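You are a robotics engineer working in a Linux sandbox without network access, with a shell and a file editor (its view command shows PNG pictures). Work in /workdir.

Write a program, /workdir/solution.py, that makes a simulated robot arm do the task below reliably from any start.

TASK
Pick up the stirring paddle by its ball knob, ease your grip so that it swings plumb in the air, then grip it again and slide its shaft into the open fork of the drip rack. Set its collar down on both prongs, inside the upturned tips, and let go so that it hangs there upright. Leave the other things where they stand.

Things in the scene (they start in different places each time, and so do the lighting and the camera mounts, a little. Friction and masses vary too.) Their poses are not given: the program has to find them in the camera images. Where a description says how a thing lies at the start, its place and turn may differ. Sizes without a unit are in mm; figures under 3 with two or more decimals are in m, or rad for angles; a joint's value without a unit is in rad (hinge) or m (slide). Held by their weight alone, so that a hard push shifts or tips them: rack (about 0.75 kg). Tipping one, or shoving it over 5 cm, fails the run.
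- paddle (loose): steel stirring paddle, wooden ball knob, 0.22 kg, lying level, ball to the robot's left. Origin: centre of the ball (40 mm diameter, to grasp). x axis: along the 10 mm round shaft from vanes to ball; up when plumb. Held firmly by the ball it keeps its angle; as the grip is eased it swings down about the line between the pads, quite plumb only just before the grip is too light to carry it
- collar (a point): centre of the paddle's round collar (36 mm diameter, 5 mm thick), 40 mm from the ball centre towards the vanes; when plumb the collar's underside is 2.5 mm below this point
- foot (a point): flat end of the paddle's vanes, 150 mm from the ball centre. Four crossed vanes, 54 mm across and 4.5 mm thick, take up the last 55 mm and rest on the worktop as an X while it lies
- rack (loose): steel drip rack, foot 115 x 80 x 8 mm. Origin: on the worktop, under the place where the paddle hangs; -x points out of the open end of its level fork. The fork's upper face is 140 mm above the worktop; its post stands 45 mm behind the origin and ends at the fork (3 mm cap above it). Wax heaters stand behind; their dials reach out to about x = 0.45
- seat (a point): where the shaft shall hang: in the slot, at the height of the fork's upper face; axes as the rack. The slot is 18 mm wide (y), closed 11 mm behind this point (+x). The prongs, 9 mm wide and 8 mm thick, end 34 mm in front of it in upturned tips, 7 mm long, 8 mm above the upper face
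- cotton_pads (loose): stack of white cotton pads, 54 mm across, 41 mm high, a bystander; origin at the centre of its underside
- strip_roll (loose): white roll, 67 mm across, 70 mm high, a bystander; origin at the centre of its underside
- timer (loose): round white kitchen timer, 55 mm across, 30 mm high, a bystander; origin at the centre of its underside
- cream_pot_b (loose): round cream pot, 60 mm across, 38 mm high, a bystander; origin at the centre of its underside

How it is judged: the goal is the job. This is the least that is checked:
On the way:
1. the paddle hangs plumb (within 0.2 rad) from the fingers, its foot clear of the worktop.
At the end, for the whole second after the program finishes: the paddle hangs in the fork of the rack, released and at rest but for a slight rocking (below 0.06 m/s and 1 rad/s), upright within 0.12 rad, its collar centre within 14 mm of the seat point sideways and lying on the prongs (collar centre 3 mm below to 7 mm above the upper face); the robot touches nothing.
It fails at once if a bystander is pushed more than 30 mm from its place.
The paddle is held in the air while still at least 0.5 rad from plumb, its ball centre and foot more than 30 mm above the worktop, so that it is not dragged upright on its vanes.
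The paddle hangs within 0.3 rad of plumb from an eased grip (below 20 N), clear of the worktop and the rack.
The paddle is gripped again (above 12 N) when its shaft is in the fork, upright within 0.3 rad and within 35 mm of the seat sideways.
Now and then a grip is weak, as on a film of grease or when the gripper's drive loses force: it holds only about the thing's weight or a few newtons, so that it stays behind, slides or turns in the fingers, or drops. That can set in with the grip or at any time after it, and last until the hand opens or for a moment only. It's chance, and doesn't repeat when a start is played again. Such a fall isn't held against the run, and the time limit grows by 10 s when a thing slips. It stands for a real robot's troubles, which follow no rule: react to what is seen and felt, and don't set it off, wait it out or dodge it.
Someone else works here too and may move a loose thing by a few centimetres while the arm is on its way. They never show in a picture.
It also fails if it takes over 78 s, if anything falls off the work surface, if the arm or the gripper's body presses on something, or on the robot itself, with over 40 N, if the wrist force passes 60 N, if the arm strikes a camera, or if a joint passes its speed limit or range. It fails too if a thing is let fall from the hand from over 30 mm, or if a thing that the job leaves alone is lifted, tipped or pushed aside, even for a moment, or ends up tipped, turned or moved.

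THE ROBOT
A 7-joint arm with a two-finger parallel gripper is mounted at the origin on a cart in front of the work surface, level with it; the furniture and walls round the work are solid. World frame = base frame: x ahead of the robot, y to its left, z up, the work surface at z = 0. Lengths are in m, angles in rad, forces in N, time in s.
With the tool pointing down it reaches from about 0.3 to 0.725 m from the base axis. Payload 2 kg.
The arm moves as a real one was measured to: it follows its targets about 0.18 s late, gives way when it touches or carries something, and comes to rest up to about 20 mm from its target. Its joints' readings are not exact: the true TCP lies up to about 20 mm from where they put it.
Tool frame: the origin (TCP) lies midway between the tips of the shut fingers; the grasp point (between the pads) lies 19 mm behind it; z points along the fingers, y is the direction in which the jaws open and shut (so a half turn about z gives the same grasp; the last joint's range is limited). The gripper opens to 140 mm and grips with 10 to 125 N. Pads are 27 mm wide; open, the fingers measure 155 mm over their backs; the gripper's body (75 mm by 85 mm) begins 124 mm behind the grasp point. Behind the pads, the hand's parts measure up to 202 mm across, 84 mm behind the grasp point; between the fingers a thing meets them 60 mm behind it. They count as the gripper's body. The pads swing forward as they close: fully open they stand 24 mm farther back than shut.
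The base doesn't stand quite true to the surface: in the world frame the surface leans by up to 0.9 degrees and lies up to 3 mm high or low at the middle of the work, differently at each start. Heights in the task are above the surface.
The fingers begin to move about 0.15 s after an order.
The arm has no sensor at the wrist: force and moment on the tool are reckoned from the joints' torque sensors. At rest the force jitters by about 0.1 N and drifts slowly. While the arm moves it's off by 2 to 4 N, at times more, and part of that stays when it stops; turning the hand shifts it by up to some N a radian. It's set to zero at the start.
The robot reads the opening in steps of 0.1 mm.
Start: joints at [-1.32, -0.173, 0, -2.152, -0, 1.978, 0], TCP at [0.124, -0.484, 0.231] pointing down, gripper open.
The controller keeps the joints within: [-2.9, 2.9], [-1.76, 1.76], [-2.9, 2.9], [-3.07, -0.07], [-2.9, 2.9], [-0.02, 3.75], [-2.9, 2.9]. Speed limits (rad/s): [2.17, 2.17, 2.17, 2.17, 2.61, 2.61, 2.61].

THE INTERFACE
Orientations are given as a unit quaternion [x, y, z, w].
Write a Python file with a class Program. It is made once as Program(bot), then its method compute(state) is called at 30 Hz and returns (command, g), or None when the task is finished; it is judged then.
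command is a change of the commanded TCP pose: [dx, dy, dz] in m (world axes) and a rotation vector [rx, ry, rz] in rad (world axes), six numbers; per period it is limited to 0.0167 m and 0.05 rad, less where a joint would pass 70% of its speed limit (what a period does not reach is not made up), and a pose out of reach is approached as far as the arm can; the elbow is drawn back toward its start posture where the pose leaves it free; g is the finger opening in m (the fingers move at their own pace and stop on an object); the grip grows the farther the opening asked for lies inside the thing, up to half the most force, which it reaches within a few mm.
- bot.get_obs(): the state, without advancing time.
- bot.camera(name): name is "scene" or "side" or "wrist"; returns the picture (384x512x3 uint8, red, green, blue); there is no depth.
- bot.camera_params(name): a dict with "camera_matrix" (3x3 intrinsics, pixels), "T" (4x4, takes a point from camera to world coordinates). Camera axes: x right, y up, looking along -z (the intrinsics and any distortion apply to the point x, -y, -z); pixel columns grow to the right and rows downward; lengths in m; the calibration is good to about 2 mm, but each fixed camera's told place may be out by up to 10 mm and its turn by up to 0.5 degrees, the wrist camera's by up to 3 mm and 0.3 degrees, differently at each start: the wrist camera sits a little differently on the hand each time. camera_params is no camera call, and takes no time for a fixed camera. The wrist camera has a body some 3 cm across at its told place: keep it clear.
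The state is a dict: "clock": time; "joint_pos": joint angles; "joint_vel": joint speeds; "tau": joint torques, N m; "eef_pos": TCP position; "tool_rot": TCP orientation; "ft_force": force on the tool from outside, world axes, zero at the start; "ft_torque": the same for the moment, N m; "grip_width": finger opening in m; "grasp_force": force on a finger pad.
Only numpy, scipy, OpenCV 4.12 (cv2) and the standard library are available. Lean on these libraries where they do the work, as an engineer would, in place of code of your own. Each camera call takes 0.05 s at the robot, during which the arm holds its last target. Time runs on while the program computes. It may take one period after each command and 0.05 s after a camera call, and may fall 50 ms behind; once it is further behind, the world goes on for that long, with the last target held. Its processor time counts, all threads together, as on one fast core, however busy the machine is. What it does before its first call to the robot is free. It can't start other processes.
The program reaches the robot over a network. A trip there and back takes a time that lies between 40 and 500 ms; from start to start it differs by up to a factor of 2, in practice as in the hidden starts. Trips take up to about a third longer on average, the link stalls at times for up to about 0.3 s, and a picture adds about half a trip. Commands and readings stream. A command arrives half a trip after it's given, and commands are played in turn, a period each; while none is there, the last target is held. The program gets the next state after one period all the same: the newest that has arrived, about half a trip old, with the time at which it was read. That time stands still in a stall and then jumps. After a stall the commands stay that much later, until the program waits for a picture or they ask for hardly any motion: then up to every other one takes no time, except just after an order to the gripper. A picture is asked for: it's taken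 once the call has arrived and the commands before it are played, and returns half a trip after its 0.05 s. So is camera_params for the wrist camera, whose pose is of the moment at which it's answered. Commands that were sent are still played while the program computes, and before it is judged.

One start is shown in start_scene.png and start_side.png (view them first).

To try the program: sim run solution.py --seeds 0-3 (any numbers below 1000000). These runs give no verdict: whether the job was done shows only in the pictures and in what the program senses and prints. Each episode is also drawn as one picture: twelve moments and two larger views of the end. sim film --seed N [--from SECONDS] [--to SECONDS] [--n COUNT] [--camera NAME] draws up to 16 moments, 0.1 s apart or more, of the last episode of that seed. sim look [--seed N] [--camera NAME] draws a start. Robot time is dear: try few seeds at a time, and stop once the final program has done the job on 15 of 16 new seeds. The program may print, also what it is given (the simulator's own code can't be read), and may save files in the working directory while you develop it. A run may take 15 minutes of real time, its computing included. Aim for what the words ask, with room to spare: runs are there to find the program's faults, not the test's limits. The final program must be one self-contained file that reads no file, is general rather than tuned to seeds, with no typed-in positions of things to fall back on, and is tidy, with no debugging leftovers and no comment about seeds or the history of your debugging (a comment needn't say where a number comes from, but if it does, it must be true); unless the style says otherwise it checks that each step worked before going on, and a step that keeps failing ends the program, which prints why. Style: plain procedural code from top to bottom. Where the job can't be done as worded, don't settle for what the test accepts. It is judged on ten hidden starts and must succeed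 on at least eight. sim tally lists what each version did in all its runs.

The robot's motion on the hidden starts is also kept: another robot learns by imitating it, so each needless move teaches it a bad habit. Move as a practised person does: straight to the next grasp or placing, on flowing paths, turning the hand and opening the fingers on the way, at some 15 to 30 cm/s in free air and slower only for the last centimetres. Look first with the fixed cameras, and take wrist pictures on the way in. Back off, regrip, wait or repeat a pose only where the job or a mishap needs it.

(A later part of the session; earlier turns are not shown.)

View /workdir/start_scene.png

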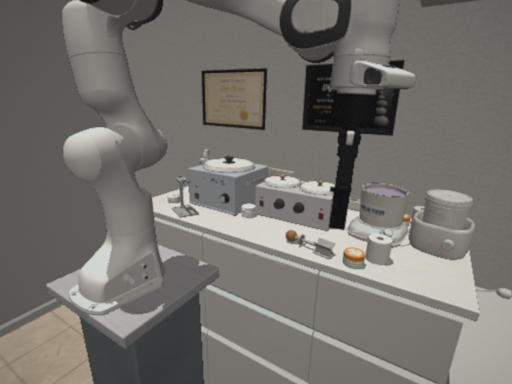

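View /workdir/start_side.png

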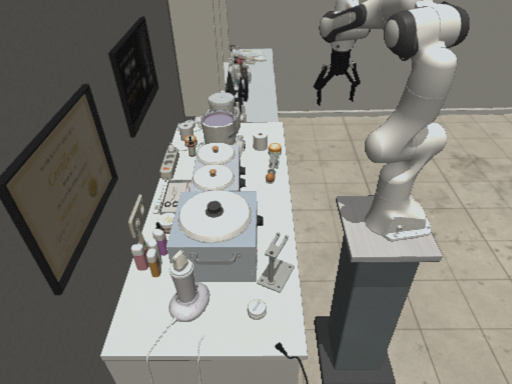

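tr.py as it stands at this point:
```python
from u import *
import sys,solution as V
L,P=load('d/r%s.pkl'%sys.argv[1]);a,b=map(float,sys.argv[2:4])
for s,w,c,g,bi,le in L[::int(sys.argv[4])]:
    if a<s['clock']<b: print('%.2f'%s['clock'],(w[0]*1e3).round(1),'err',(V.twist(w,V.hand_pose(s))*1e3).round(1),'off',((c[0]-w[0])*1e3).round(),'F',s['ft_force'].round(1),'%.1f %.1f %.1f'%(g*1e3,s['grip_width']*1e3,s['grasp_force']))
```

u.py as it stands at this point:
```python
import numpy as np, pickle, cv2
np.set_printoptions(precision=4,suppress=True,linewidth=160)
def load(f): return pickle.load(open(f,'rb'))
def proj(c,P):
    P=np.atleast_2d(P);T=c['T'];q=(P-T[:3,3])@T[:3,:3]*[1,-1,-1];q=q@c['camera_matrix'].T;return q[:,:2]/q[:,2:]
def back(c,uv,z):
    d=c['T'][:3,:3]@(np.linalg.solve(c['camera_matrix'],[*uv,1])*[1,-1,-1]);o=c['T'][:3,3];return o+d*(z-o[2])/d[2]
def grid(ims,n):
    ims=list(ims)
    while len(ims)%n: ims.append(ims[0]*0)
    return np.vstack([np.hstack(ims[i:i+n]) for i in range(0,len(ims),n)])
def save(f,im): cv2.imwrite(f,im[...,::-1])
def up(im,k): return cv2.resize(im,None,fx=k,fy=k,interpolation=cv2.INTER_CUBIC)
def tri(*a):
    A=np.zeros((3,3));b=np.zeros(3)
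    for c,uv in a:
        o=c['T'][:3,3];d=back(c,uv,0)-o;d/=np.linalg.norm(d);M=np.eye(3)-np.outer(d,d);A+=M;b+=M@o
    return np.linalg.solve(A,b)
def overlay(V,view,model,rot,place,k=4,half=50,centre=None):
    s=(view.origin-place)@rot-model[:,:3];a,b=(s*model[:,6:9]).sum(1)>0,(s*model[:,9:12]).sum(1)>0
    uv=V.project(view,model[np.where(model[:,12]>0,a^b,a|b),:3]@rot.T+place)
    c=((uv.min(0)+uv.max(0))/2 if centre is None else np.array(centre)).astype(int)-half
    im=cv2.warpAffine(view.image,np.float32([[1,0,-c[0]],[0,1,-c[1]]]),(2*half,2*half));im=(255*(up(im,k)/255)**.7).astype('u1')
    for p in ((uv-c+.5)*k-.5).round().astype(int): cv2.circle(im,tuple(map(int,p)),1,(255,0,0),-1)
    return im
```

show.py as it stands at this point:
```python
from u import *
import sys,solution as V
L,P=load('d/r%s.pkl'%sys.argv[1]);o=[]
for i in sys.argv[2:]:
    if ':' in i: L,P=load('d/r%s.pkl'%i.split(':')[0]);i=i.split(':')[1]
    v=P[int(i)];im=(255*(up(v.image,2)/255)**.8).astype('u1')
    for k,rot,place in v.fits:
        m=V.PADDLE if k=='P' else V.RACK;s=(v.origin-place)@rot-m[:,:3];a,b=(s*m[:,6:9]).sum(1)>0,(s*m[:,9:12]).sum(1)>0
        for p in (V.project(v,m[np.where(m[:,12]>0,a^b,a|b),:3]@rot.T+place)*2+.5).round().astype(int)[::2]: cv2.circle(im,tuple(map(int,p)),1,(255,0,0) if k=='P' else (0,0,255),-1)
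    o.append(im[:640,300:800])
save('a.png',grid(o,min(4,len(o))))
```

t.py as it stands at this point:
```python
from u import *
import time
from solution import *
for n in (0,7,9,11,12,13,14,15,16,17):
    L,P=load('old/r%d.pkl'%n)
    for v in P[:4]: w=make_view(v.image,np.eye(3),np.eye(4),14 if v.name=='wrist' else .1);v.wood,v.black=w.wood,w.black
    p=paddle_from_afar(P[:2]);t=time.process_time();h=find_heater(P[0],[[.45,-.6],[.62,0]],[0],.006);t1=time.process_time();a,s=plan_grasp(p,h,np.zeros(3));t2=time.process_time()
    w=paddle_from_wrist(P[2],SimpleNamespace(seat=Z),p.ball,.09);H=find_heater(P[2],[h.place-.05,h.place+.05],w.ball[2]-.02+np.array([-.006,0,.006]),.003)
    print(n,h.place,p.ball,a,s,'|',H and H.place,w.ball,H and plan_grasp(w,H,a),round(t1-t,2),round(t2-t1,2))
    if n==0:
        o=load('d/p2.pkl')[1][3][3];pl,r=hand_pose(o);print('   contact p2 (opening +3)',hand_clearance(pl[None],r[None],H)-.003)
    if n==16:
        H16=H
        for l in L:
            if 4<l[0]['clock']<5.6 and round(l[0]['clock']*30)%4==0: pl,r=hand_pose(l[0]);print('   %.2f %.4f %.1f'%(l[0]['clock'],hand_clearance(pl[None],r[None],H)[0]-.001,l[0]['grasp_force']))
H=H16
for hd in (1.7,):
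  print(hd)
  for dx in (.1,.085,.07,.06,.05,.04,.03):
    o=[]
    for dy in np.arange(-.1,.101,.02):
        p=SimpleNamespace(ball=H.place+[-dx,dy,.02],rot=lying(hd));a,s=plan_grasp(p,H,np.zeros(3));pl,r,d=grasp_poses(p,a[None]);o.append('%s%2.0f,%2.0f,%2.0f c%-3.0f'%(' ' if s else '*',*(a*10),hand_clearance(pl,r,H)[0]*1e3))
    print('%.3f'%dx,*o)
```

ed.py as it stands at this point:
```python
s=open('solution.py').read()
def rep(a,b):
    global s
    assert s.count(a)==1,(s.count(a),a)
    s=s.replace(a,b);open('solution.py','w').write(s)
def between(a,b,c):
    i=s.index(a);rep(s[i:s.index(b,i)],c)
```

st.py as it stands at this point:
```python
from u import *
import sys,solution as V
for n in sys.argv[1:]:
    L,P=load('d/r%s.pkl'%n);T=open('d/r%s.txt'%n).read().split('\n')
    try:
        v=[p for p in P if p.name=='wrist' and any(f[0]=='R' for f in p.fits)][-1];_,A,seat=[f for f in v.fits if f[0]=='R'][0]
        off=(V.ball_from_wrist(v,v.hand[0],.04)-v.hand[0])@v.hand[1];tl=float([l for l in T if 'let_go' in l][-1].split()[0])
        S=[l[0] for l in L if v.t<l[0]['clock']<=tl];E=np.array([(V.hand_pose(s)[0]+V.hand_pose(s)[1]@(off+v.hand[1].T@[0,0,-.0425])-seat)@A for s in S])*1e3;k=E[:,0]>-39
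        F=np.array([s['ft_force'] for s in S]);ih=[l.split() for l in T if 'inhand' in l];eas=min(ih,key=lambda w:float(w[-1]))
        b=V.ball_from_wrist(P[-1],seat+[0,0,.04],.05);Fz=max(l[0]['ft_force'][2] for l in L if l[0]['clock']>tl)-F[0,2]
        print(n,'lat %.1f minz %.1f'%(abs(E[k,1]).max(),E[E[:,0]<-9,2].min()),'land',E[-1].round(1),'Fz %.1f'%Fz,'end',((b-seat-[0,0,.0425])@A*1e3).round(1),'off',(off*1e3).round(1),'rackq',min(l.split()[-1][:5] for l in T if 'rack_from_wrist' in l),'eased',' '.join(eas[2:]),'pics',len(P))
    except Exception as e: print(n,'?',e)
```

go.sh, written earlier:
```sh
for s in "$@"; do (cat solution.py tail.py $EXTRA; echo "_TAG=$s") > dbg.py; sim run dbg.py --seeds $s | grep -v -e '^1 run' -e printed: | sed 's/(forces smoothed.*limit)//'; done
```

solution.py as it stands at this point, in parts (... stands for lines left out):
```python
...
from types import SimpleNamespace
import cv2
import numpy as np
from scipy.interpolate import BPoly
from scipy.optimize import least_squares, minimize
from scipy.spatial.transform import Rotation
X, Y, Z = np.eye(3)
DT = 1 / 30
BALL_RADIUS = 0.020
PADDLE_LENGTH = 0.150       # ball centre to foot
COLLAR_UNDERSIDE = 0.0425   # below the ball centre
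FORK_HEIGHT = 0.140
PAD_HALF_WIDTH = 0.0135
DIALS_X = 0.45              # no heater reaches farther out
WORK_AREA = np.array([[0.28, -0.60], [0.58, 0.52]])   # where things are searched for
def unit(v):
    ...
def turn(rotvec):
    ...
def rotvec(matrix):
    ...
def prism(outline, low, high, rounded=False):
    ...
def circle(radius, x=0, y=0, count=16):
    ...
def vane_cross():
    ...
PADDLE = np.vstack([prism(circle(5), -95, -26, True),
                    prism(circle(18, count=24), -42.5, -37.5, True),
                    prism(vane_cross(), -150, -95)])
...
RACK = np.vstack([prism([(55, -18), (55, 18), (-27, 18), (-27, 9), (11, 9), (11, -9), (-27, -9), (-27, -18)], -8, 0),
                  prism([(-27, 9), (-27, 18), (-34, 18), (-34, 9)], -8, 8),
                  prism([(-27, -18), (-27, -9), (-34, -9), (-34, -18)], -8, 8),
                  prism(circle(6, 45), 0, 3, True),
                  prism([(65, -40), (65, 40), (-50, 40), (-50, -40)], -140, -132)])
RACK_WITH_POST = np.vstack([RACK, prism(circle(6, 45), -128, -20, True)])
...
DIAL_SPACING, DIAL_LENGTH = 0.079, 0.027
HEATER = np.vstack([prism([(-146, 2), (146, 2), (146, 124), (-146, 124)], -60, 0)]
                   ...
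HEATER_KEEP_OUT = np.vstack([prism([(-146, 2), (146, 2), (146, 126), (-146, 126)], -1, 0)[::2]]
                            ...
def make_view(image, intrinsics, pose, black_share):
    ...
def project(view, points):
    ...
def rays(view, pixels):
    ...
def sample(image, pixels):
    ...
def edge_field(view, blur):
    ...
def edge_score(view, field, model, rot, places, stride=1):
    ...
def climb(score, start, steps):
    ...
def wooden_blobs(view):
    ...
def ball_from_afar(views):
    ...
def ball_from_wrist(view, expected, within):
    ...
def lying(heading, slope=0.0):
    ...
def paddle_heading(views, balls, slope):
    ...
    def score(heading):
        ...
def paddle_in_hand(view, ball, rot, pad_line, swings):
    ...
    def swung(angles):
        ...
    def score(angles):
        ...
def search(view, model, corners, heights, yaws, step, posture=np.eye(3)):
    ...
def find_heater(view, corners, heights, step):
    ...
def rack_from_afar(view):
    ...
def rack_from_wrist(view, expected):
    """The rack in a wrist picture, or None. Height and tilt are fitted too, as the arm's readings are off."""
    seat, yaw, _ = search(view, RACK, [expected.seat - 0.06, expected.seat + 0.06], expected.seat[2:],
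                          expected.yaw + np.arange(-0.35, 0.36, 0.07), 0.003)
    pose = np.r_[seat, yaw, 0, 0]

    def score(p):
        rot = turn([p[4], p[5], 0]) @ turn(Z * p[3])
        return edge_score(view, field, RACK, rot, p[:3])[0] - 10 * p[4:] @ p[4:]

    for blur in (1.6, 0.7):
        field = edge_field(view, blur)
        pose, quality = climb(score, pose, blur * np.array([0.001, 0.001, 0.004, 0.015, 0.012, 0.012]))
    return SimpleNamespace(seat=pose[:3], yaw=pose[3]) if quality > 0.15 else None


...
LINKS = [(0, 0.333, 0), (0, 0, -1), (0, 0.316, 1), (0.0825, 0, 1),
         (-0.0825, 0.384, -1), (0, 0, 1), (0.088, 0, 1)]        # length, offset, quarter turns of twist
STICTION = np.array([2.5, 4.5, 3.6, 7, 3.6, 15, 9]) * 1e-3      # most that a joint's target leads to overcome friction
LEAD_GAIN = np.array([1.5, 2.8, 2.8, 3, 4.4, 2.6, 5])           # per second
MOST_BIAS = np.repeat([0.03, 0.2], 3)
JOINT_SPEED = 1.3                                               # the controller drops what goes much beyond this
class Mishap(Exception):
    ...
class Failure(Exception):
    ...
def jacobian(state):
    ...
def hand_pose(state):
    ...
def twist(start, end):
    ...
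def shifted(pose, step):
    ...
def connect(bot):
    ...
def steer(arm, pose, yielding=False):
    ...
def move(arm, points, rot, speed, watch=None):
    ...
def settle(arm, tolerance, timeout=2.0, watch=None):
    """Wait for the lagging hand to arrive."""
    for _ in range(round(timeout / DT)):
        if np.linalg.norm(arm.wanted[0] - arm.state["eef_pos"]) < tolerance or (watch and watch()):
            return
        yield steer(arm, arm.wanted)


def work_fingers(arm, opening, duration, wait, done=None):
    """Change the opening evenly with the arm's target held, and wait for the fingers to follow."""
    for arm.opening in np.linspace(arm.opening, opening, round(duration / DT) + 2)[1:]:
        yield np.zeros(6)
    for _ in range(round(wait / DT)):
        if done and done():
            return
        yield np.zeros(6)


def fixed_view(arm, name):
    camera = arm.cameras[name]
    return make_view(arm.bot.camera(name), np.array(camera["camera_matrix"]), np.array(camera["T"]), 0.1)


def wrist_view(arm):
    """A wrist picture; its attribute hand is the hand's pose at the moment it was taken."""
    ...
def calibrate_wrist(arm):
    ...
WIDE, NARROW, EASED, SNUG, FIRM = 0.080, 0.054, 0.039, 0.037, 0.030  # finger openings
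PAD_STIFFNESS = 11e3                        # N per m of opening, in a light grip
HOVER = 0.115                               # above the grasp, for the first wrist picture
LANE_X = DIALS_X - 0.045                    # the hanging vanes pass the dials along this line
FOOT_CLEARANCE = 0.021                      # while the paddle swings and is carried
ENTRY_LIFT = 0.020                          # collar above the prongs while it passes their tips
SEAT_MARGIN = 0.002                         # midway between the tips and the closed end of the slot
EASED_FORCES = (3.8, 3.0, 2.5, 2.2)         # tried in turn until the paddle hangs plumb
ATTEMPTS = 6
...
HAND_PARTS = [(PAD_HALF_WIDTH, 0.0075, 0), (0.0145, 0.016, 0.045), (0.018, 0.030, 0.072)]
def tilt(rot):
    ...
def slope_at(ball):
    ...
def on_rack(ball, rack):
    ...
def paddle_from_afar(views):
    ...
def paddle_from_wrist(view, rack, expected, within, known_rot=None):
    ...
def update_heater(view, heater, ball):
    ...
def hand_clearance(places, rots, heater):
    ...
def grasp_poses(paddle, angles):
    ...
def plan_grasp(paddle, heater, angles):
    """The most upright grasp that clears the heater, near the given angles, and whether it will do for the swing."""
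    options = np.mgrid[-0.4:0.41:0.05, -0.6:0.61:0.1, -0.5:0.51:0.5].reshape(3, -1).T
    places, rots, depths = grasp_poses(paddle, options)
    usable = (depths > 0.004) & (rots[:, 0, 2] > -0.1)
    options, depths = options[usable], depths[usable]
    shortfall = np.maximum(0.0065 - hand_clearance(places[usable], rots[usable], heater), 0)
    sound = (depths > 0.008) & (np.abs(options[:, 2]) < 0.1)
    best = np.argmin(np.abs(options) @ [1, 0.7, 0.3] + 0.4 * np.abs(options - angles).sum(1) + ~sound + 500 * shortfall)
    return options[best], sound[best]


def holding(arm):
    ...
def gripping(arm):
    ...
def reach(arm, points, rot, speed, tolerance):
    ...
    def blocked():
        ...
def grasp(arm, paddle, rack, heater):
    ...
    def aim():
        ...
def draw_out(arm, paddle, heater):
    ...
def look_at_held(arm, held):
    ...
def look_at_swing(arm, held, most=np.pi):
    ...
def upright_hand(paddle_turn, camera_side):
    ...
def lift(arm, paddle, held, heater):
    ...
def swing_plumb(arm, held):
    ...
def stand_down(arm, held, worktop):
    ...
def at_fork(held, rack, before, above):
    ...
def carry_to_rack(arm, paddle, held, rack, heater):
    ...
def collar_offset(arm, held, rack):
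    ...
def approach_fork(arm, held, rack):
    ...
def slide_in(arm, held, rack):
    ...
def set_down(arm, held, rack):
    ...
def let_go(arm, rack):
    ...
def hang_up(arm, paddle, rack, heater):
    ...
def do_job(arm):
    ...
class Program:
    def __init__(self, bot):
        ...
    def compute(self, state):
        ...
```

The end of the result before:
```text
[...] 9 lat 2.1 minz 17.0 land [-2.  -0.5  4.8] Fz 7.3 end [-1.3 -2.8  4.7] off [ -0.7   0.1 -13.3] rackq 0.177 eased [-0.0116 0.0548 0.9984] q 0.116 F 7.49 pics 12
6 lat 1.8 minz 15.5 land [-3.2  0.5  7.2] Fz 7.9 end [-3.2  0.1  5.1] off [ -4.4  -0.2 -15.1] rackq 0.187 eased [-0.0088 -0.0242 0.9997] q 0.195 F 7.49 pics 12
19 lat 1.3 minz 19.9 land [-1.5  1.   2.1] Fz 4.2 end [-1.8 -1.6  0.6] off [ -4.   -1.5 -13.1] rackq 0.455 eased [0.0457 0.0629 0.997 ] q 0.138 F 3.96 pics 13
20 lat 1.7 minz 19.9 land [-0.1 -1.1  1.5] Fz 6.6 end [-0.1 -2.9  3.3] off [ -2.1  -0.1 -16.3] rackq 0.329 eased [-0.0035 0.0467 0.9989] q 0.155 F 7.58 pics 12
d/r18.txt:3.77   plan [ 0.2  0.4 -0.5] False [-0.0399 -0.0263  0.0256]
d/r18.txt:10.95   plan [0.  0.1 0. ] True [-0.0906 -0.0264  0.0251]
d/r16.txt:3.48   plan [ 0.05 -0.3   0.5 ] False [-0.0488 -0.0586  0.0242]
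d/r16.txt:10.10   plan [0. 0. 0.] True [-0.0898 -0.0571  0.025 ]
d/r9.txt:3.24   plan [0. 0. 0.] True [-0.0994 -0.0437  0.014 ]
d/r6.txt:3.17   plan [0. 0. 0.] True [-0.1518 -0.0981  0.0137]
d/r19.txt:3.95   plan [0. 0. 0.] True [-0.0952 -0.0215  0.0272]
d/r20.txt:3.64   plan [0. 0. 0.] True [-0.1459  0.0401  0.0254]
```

```bash
cd /workdir; for n in 9 6 16; do sed -n '/approach_fork/,$p' d/r$n.txt; done; python3 tr.py 6 16.5 19 3; python3 -c "
from u import *
for n in (6,19):
  L,P=load('d/r%d.pkl'%n);print([(round(l[0]['clock'],2),l[0]['ft_force'].round(),round(l[0]['grip_width'],3)) for l in L if np.linalg.norm(l[0]['ft_force'])>7])";  python3 show.py 9 8 9 6:8 9 10 11 16:10 11
```

View /workdir/a.png

```text
12.75 >> approach_fork
12.99 #8 ball [0.4161 0.1964 0.2033] [-0.0011 -0.0002 -0.0146]
12.99   rack_from_wrist (array([0.4607, 0.2647, 0.138 ]), '1.622 q 0.177')
14.22 #9 ball [0.463  0.2096 0.1969] [-0.0007  0.0001 -0.0133]
14.22   rack_from_wrist (array([0.4596, 0.2633, 0.1373]), '1.593 q 0.292')
14.22 >> slide_in
16.50 >> set_down
16.67 #10 ball [0.4603 0.2611 0.1989] [-0.0003 -0.0001 -0.0125]
17.87 >> let_go
19.43 #11 ball [0.4625 0.262  0.1844] [ 0.0026 -0.0028  0.0523]
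19.43 !! The paddle hangs in the rack.
12.98 >> approach_fork
13.27 #8 ball [0.4082 0.1977 0.1985] [-0.0044 -0.0004 -0.0152]
13.27   rack_from_wrist (array([0.4636, 0.2764, 0.1424]), '1.275 q 0.187')
14.50 #9 ball [0.4451 0.2247 0.2029] [-0.0044 -0.0002 -0.0151]
14.50   rack_from_wrist (array([0.4618, 0.2736, 0.1442]), '1.269 q 0.306')
14.50 >> slide_in
16.65 >> set_down
17.24 #10 ball [0.4619 0.2718 0.2056] [-0.0043 -0.0003 -0.0149]
18.57 >> let_go
19.93 #11 ball [0.4608 0.2705 0.1918] [-0.0142  0.0023  0.0425]
19.93 !! The paddle hangs in the rack.
21.77 >> approach_fork
21.98 #10 ball [0.4105 0.1385 0.2004] [-0.0028  0.     -0.0143]
21.98   rack_from_wrist (array([0.4459, 0.238 , 0.1436]), '1.305 q 0.234')
23.32 #11 ball [0.4305 0.1875 0.2052] [-0.0029  0.     -0.0143]
23.32   rack_from_wrist (array([0.4462, 0.2355, 0.1438]), '1.300 q 0.237')
23.32 >> slide_in
25.38 >> set_down
25.59 #12 ball [0.4454 0.2326 0.2066] [-0.003  -0.0001 -0.0148]
26.93 >> let_go
28.41 #13 ball [0.448  0.2338 0.1904] [-0.008  -0.0001  0.0484]
28.41 !! The paddle hangs in the rack.
16.55 [466.2 270.9 191.8] err [ -3.  -11.3   0.    2.7   0.5   4.1] off [ 3. -2.  6.] F [-3.3 -1.2 -1.6] 37.0 37.9 25.0
16.65 [466.3 271.5 191.8] err [-2.4 -8.9 -0.1  2.6  0.6  3.8] off [ 3. -2.  6.] F [-2.4 -1.5 -2.1] 37.0 37.9 25.0
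16.75 [466.3 271.5 191.8] err [-1.6 -6.1 -0.2  2.5  0.8  3.5] off [ 3. -2.  6.] F [-2.2 -2.8 -2.1] 37.0 37.9 25.0
16.85 [466.3 271.5 190.9] err [-0.8 -3.7  0.5  2.3  1.1  3.3] off [ 2. -1.  4.] F [-3.2 -3.  -1.8] 37.0 37.9 25.0
17.34 [466.3 271.4 188.1] err [0.7 0.  3.  1.4 2.2 2.2] off [6. 1. 2.] F [-3.  -1.6 -2.4] 37.0 37.9 25.0
17.44 [466.2 271.4 185.3] err [0.8 0.  5.7 1.2 2.3 2. ] off [6. 1. 2.] F [-3.1 -1.5 -1.8] 37.0 37.9 25.0
17.54 [466.2 271.3 182.8] err [ 0.5 -0.2  6.9 -0.3  4.3  1.5] off [5. 1. 2.] F [-3.2 -1.5 -2.1] 37.0 37.9 25.0
17.64 [466.2 271.3 180.8] err [ 0.1 -0.6  6.7 -2.6  7.7  1.1] off [5. 1. 2.] F [-3.7 -0.7 -2.9] 37.0 37.9 25.0
17.74 [466.2 271.3 179.2] err [-0.5 -0.9  5.8 -5.  11.6  0.7] off [5. 1. 2.] F [-4.  -0.9 -2.3] 37.0 37.9 25.0
17.84 [466.2 271.3 177.7] err [-1.  -1.1  4.9 -7.1 15.1  0.4] off [6. 1. 2.] F [-3.4 -1.1 -2.8] 37.0 37.9 25.0
17.94 [466.2 271.3 176.3] err [-1.  -1.   4.6 -8.1 16.6  0.2] off [6. 1. 2.] F [-3.2 -0.5 -2.4] 37.0 37.9 25.0
18.04 [466.2 271.3 174.9] err [-0.5 -0.6  4.6 -8.  16.4  0.1] off [6. 1. 2.] F [-3.9 -1.  -2.8] 37.0 37.9 25.0
18.14 [466.2 271.3 173.5] err [-0.4 -0.5  5.6 -8.5 16.2 -0.6] off [6. 1. 2.] F [-5.2 -1.3  1.2] 37.0 37.9 26.9
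18.24 [466.2 271.3 172.1] err [-0.3 -0.5  7.1 -9.1 15.7 -1.1] off [6. 2. 2.] F [-5.3 -1.2  0.9] 37.0 37.9 26.5
18.34 [466.2 271.3 170.7] err [-0.3 -0.4  8.4 -9.2 15.3 -1.5] off [6. 2. 2.] F [-5.8 -1.6  2. ] 37.0 37.9 26.9
18.44 [466.2 271.3 169.3] err [-0.2 -0.4  9.7 -9.4 14.9 -2. ] off [6. 2. 2.] F [-6.1 -1.7  3.1] 37.0 37.9 27.5
18.54 [466.2 271.3 167.9] err [-0.2 -0.4 11.  -9.6 14.4 -2.5] off [6. 2. 2.] F [-6.6 -2.   4.6] 37.0 37.9 28.1
18.64 [466.2 271.3 169.4] err [-0.2 -0.3  9.4 -9.8 14.  -2.9] off [6. 2. 7.] F [-7.2 -2.1  5.8] 44.0 37.9 28.7
18.74 [466.2 271.3 170.9] err [ -0.1  -0.3   7.9 -10.   13.6  -3.1] off [4. 1. 7.] F [-7.5 -2.6  6.8] 50.0 37.9 29.3
18.83 [466.2 271.3 170.9] err [ 0.  -0.1  8.  -9.5 12.8 -2.9] off [4. 2. 6.] F [-6.8 -0.7  2.4] 54.0 39.7 3.3
18.94 [466.2 271.3 170.9] err [ 1.5  1.9  7.7 -5.5  6.4 -1. ] off [4. 2. 6.] F [-4.  -0.4 -0.2] 58.0 46.6 0.0
[(6.25, array([-0.,  1.,  8.]), 0.038), (6.28, array([-1.,  2.,  8.]), 0.037), (6.32, array([0., 1., 7.]), 0.036), (18.44, array([-6., -2.,  3.]), 0.038), (18.48, array([-6., -2.,  4.]), 0.038), (18.51, array([-6., -2.,  4.]), 0.038), (18.54, array([-7., -2.,  5.]), 0.038), (18.57, array([-7., -2.,  5.]), 0.038), (18.61, array([-7., -2.,  5.]), 0.038), (18.64, array([-7., -2.,  6.]), 0.038), (18.68, array([-7., -2.,  6.]), 0.038), (18.72, array([-7., -2.,  7.]), 0.038), (18.74, array([-7., -3.,  7.]), 0.038), (18.77, array([-7., -2.,  6.]), 0.038), (18.81, array([-6., -2.,  2.]), 0.039), (18.83, array([-7., -1.,  2.]), 0.04)]
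[(6.93, array([-4.,  6.,  9.]), 0.054), (8.17, array([-0.,  2., -7.]), 0.036)]
```

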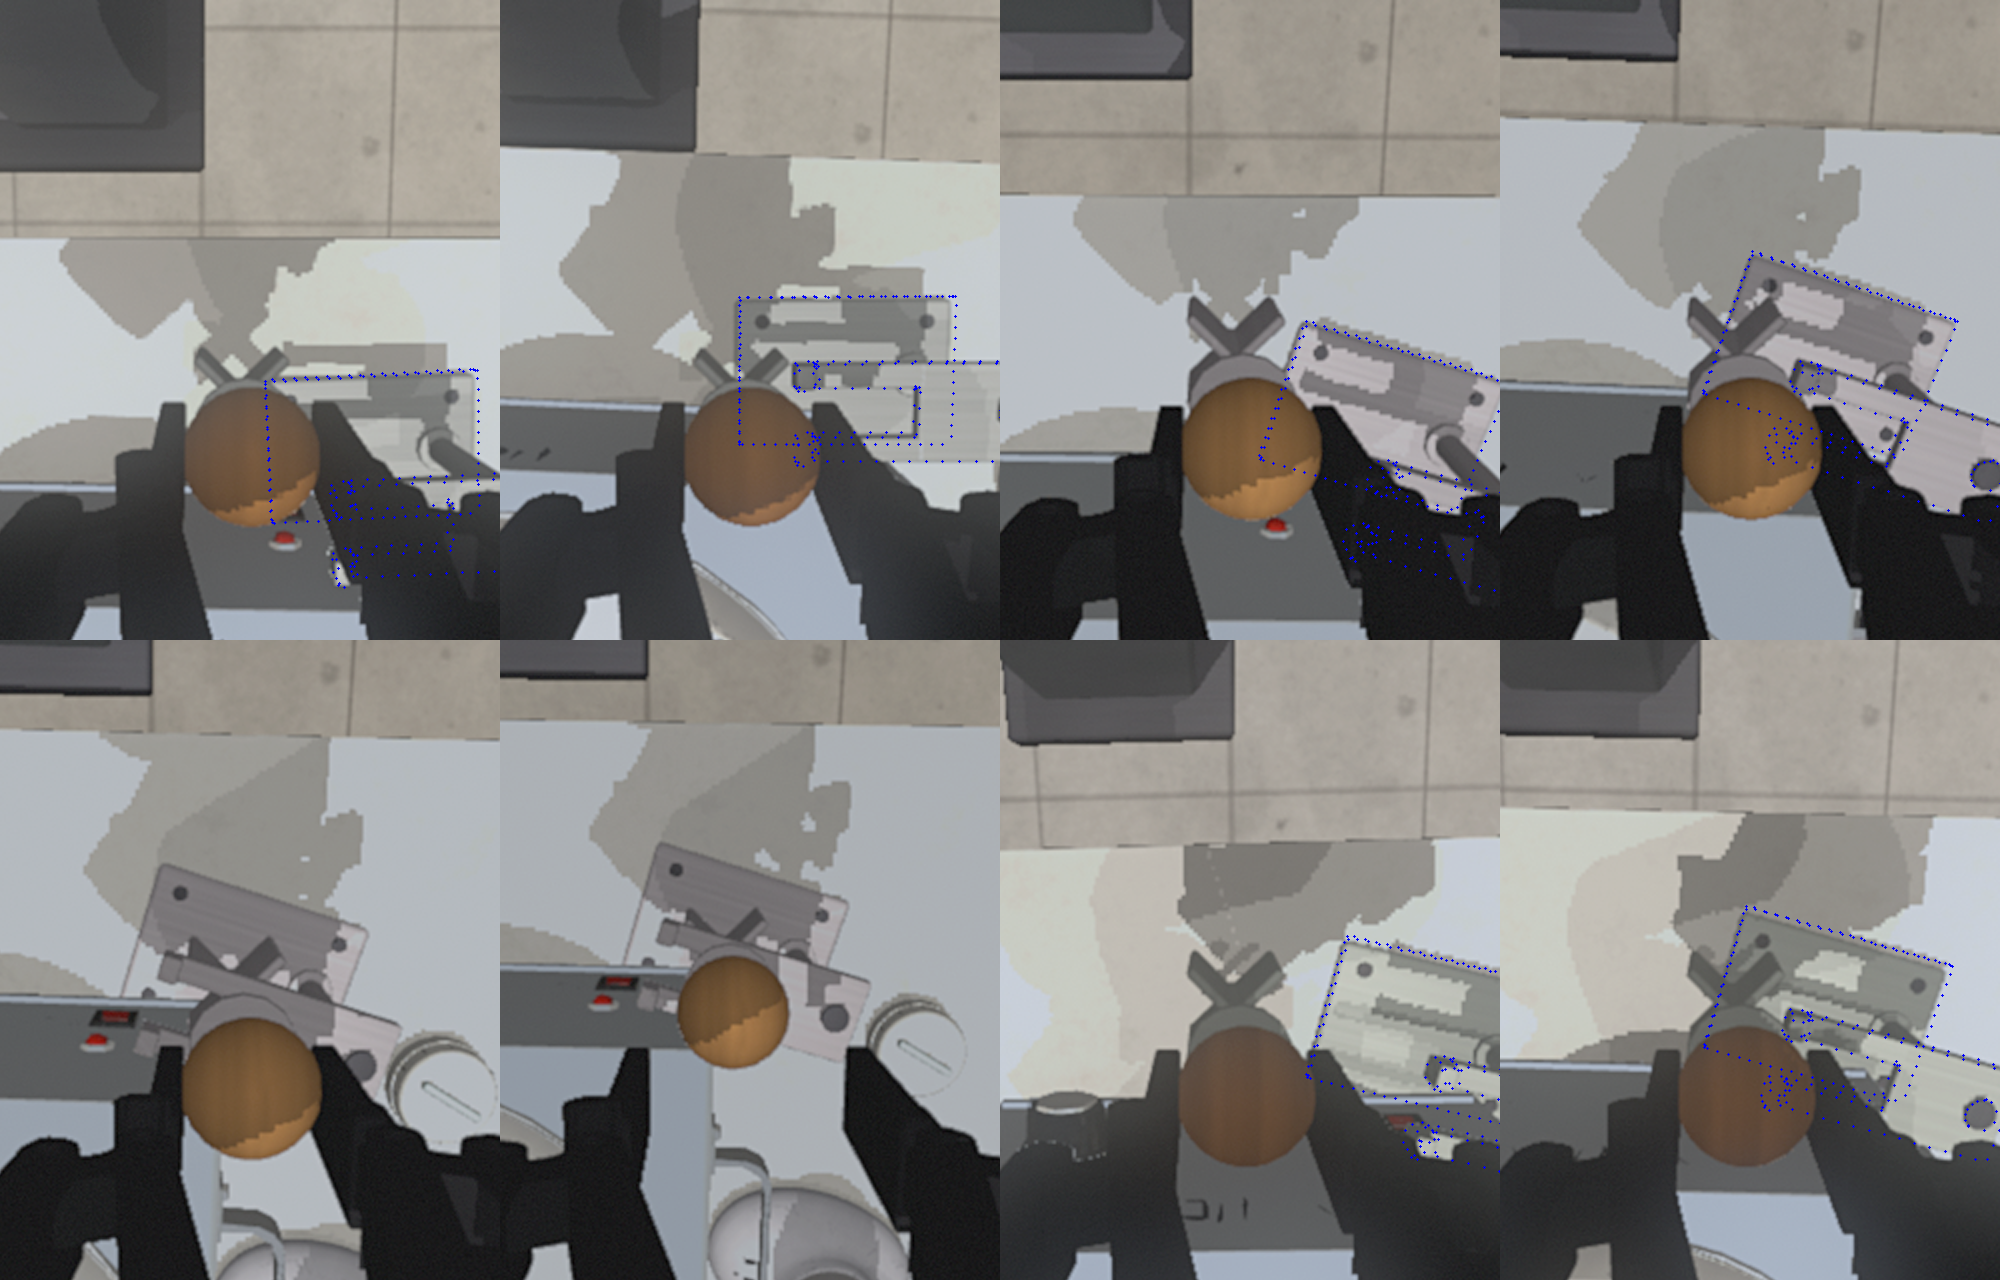

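```bash
cd /workdir; python3 tr.py 19 5.5 7.6 3; grep -B1 -A3 '#4' d/r19.txt; cat > t.py <<'E'
from u import *
import solution as V
from solution import *
R0=V.RACK;Q=[];c=V.climb
def cl(*a): r=c(*a);Q.append(r[1]);return r
V.climb=cl
for n in (6,9,16,7,18,19,20,11,13,14,15,17):
    L,P=load('d/r%d.pkl'%n);e=rack_from_afar([p for p in P if p.name=='side'][0]);b=ball_from_wrist(P[-1],P[-1].hand[0],.1)-[0,0,.0425];o=[]
    for v in [p for p in P if p.name=='wrist' and any(f[0]=='R' for f in p.fits)]:
        for m in (R0,RACK_WITH_POST):
            V.RACK=m;r=rack_from_wrist(v,e);o.append('%s %.2f'%(r and ((r.seat-b)*1e3).round(1),Q[-1]))
        rack_from_wrist(v,SimpleNamespace(seat=e.seat-[0,.1,0],yaw=e.yaw));o.append('(false %.2f) |'%Q[-1])
    print(n,*o)
E
python3 t.py
```

```text
5.79 [ 449.1 -227.8   42.2] err [ 0.6  2.3 -4.  14.1 12.1  3.2] off [ 5. -0. -1.] F [ 0.8 -0.1 -2.2] 54.0 54.0 0.0
5.89 [ 449.  -227.4   39.1] err [ 1.   2.1 -0.8 13.5 11.9  3.5] off [ 4.  0. -1.] F [ 0.4 -0.1 -1.8] 54.0 54.0 0.0
6.00 [ 448.9 -226.9   34. ] err [ 1.3  1.6  4.3 13.2 11.5  3.5] off [4. 0. 0.] F [-0.  -0.4 -2.3] 54.0 54.0 0.0
6.09 [ 448.8 -226.3   27.6] err [ 1.7  0.7 10.7 12.5 10.8  2.6] off [ 4. -1.  0.] F [-0.   0.  -2.2] 54.0 54.0 0.0
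6.20 [ 448.7 -225.8   20.6] err [ 2.2 -0.1 17.7 11.   9.5  2. ] off [ 3. -2.  0.] F [ 0.3 -0.2 -2.1] 54.0 54.0 0.0
6.30 [ 448.7 -225.4   13.7] err [ 2.6 -0.5 23.5  8.7  6.8  1.8] off [ 2. -3.  0.] F [ 0.5  0.4 -1.4] 54.0 54.0 0.0
6.40 [ 448.6 -225.3    7.7] err [ 2.1 -0.9 25.9  6.   4.6  0.8] off [ 2. -3.  0.] F [ 1.6  0.7 -0.2] 54.0 54.0 0.0
6.50 [ 448.6 -225.2    3.1] err [ 0.9 -1.4 24.5  4.1  3.6 -0.8] off [ 2. -3.  0.] F [ 0.4  1.2 -0.3] 54.0 54.0 0.0
6.58 [ 448.6 -225.2    0.7] err [-0.1 -1.7 21.3  3.5  3.5 -1.7] off [ 2. -3.  0.] F [-0.7  1.6 -0.5] 54.0 54.0 0.0
6.70 [ 448.6 -225.2    0.6] err [-1.3 -1.9 12.3  3.8  4.2 -1.9] off [ 2. -3.  0.] F [ 1.   2.  -1.4] 54.0 54.0 0.0
6.80 [ 448.6 -225.2    0.6] err [-1.8 -1.8  6.3  4.7  5.1 -1.7] off [ 2. -2.  0.] F [ 0.9  1.5 -0.1] 54.0 54.0 0.0
6.90 [ 448.6 -225.2    0.6] err [-1.8 -1.4  2.3  5.6  5.9 -1.5] off [ 2. -2.  0.] F [ 1.   3.3 -1.4] 54.0 54.0 0.0
7.00 [ 448.6 -225.2    0.6] err [-1.6 -1.5  2.1  4.6  5.5 -1.1] off [ 2. -2.  0.] F [-1.5  3.8  4.8] 49.2 54.0 3.0
7.10 [ 448.6 -225.2    0.6] err [-1.6 -1.5  2.1  3.8  5.9 -0.6] off [ 2. -2.  0.] F [-2.   3.7  4.8] 44.4 54.0 3.2
7.20 [ 448.6 -225.2    0.6] err [-1.6 -1.5  2.1  2.9  6.3 -0.2] off [ 2. -2.  0.] F [-1.9  3.7  4.7] 39.6 54.0 3.1
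7.30 [ 448.6 -225.2    0.6] err [ 0.1 -1.7  2.5  0.3  2.5  0.8] off [ 2. -2.  0.] F [ 2.4  1.9 -0.8] 34.8 49.8 0.8
7.40 [ 448.6 -225.2    0.6] err [ 1.5 -1.8  2.7 -1.9 -0.5  2. ] off [ 2. -2.  0.] F [2.  1.  0.4] 30.0 45.0 1.6
7.50 [ 448.6 -225.2    0.6] err [ 2.7 -2.   3.  -3.9 -3.1  3.1] off [ 2. -2.  0.] F [2.3 0.7 1.3] 30.0 40.2 1.5
3.95   plan [0. 0. 0.] True [-0.0952 -0.0215  0.0272]
5.77 #4 ball [ 0.4486 -0.2252  0.0156] [0.0002 0.0003 0.0227]
5.77   heading [1.4481 0.13  ]
7.57 >> lift
8.54 #5 ball [ 0.4544 -0.2273  0.0728] [-0.0026 -0.0017 -0.013 ]
6 [ 2.8  5.8 -7. ] 0.19 [ 2.6  5.2 -6.7] 0.20 (false 0.09) | [ 0.8  2.9 -4.8] 0.31 [ 0.8  2.9 -4.8] 0.29 (false 0.10) |
9 [-1.8  2.7 -3.9] 0.18 [-2.   2.5 -3.5] 0.18 (false 0.09) | [-2.8  1.3 -4.9] 0.29 [-3.   0.4 -3.2] 0.27 (false 0.17) |
16 [-2.1  4.1 -4.3] 0.23 [-2.3  4.1 -4.1] 0.20 (false 0.02) | [-1.7  1.7 -4.1] 0.24 [-1.6  1.7 -4.4] 0.21 (false 0.05) |
7 [-2.7  4.  -6.4] 0.44 [-2.6  4.1 -7.1] 0.39 (false 0.18) | [-3.7  2.2 -4.5] 0.44 [-3.7  2.3 -4.1] 0.40 (false 0.05) |
18 [-3.5  4.3  2. ] 0.46 [-3.4  4.2  2.1] 0.40 (false 0.10) | [-1.4  2.4 -1. ] 0.43 [-1.4  2.5 -0.8] 0.39 (false 0.12) |
19 [-3.3  5.6  2.1] 0.46 [-3.2  5.6  2.2] 0.40 (false 0.17) | [-1.2  2.1 -0.4] 0.45 [-1.2  2.1 -0.4] 0.41 (false 0.15) |
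20 [-3.4  0.9 -3.1] 0.33 [-3.4  0.7 -2.5] 0.29 (false 0.04) | [-3.   0.2 -3.3] 0.33 [-2.9  0.2 -3.1] 0.29 (false 0.09) |
11 [-1.8  6.  -5.8] 0.39 [-1.9  6.1 -4.8] 0.35 (false 0.10) | [-1.2  2.5 -4.1] 0.46 [-1.2  2.5 -3.9] 0.43 (false 0.12) |
13 [-3.5  4.5  1.8] 0.44 [-3.7  4.4  2.1] 0.40 (false 0.10) | [-1.7  1.5 -0. ] 0.39 [-1.7  1.6  0.6] 0.35 (false 0.03) |
14 [-1.7  3.6 -7.7] 0.32 [-1.7  3.6 -7.5] 0.28 (false 0.12) | [-2.4  1.9 -1.8] 0.36 [-2.4  1.9 -1.9] 0.32 (false 0.08) |
15 [-2.   0.5 -7.4] 0.40 [-2.   0.6 -7.4] 0.36 (false 0.07) | [-3.1  1.3 -4.9] 0.35 [-3.1  1.3 -4.6] 0.31 (false 0.04) |
17 [ 0.6  5.7 -7.2] 0.36 [ 0.4  5.6 -6.2] 0.32 (false 0.14) | [-1.4  3.5 -0.9] 0.48 [-1.5  3.5 -0.4] 0.43 (false 0.10) |
```

```bash
cd /workdir; sed -n 1,10p d/r19.txt; python3 - <<'E'
from ed import *
between("    shortfall = ","    return options[best]",'''    clearance = hand_clearance(places[usable], rots[usable], heater)
    sound = (depths > 0.008) & (np.abs(options[:, 2]) < 0.1)
    best = np.argmin(np.abs(options) @ [1, 0.7, 0.3] + 0.4 * np.abs(options - angles).sum(1) + 1.2 * ~sound
                     + 35 * np.maximum(0.014 - clearance, 0) + 500 * np.maximum(0.0065 - clearance, 0))
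''')
rep('''    return SimpleNamespace(seat=pose[:3], yaw=pose[3]) if''','''    seat = view.origin + 0.99 * (pose[:3] - view.origin)    # the fit reads the range about 1% long
    return SimpleNamespace(seat=seat, yaw=pose[3]) if''')
between("def work_fingers","def fixed_view",'''def work_fingers(arm, opening, duration, wait, done=None):
    """Change the opening evenly and wait for the fingers to follow. The arm's target rests while they press."""
    openings = np.linspace(arm.opening, opening, round(duration / DT) + 2)[1:]
    for period in range(len(openings) + round(wait / DT)):
        if period < len(openings):
            arm.opening = openings[period]
        elif done and done():
            return
        yield np.zeros(6) if arm.state["grasp_force"] > 1 else steer(arm, arm.wanted)


''')
E
cat > fault.py <<'E'

_F={21:('>> lift',0.,.0395),22:('>> swing_plumb',3.3,.0425),23:('>> slide_in',1.9,.0425),24:('>> lift',1.3,.0425),25:('>> swing_plumb',3.0,.0395)}
def FAULT(s,st,r):
    key,dt,g=_F[_TAG];t=[float(e.split()[0]) for e in _E if key in e]
    if t and st['clock']>t[0]+dt and not hasattr(s,'over'):
        if r[1]>.045: s.over=1
        else: return r[0],max(g,r[1])
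    return r
E
EXTRA=fault.py bash go.sh 21 22 23 24 25; python3 st.py 21 22 23 24 25
```

```text
0.38 afar [ 0.4505 -0.2037  0.0138]
0.38   heading [1.4659 0.3687]
0.38   rack_from_afar (array([0.4078, 0.2471, 0.14  ]), '1.405 q 0.338')
0.38   heater [ 0.5186 -0.1834 -0.0002] 0.333
0.38 >> grasp
3.95 #3 ball [ 0.4491 -0.2279  0.0149] [ 0.03   -0.01    0.0926]
3.95   heading [1.4434 0.2133]
3.95   heater [ 0.5443 -0.2064 -0.0124] 0.139
3.95   plan [0. 0. 0.] True [-0.0952 -0.0215  0.0272]
5.77 #4 ball [ 0.4486 -0.2252  0.0156] [0.0002 0.0003 0.0227]
seed 21: ran (26.79 s, 0.93 s of it while the program computed)
  peaks : {'wrist_N': 8.41, 'joint_speed': 0.28}
    8.3 Mishap: the grip was too weak to keep the paddle level
    25.5 The paddle hangs in the rack.
seed 21 drawn, picture: /workdir/pics/film_40_21.png
seed 22: ran (32.3 s, 0.97 s of it while the program computed)
  peaks : {'wrist_N': 4.33, 'joint_speed': 0.29}
    14.1 Mishap: the grip gave way while carrying
    31.0 The paddle hangs in the rack.
seed 22 drawn, picture: /workdir/pics/film_41_22.png
seed 23: ran (36.89 s, 1.01 s of it while the program computed)
  peaks : {'wrist_N': 6.35, 'joint_speed': 0.49}; upsets: ['paddle was moved 27 mm at 2.4 s']
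    27.5 Mishap: the paddle is not in the fingers
    35.5 The paddle hangs in the rack.
seed 23 drawn, picture: /workdir/pics/film_42_23.png
seed 24: ran (26.67 s, 1.02 s of it while the program computed)
  peaks : {'wrist_N': 6.29, 'joint_speed': 0.27}; upsets: ['paddle was moved 35 mm at 2.3 s']
    7.9 Mishap: the grip gave way while lifting
    25.3 The paddle hangs in the rack.
seed 24 drawn, picture: /workdir/pics/film_43_24.png
seed 25: ran (28.21 s, 0.97 s of it while the program computed)
  peaks : {'wrist_N': 6.9, 'joint_speed': 0.27}
    12.9 Mishap: the grip gave way while carrying
    26.8 The paddle hangs in the rack.
seed 25 drawn, picture: /workdir/pics/film_44_25.png
21 lat 1.4 minz 17.9 land [-1. -1. -0.] Fz 5.4 end [-1.1 -3.   3.2] off [ -1.8   0.1 -16.8] rackq 0.459 eased [-0.0363 0.9565 0.2894] q 0.151 F 2.65 pics 17
22 lat 3.0 minz 18.1 land [-0.2 -0.3  2.6] Fz 5.1 end [-1.3 -3.3 -0.9] off [  0.9  -0.2 -11.7] rackq 0.400 eased [-0.0076 0.023 0.9997] q 0.134 F 7.28 pics 17
23 lat 4.7 minz 18.4 land [ 0.6 -0.2 -4.2] Fz 3.9 end [-0.1 -0.7  2.5] off [-3.1 -0.2 -8.4] rackq 0.298 eased [ 0.0051 -0.0238 0.9997] q 0.129 F 6.84 pics 17
24 lat 1.9 minz 19.9 land [-2.1  1.3  2.2] Fz 4.6 end [-2.  -2.   2.1] off [ -2.7   0.1 -15.3] rackq 0.343 eased [0.0029 0.0612 0.9981] q 0.137 F 4.06 pics 17
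25 lat 1.3 minz 19.1 land [-2.1  0.3 -1.4] Fz 7.7 end [-2.4 -1.1 -0.3] off [  0.2  -0.2 -14.1] rackq 0.388 eased [0.0095 0.0587 0.9982] q 0.145 F 3.96 pics 16
```

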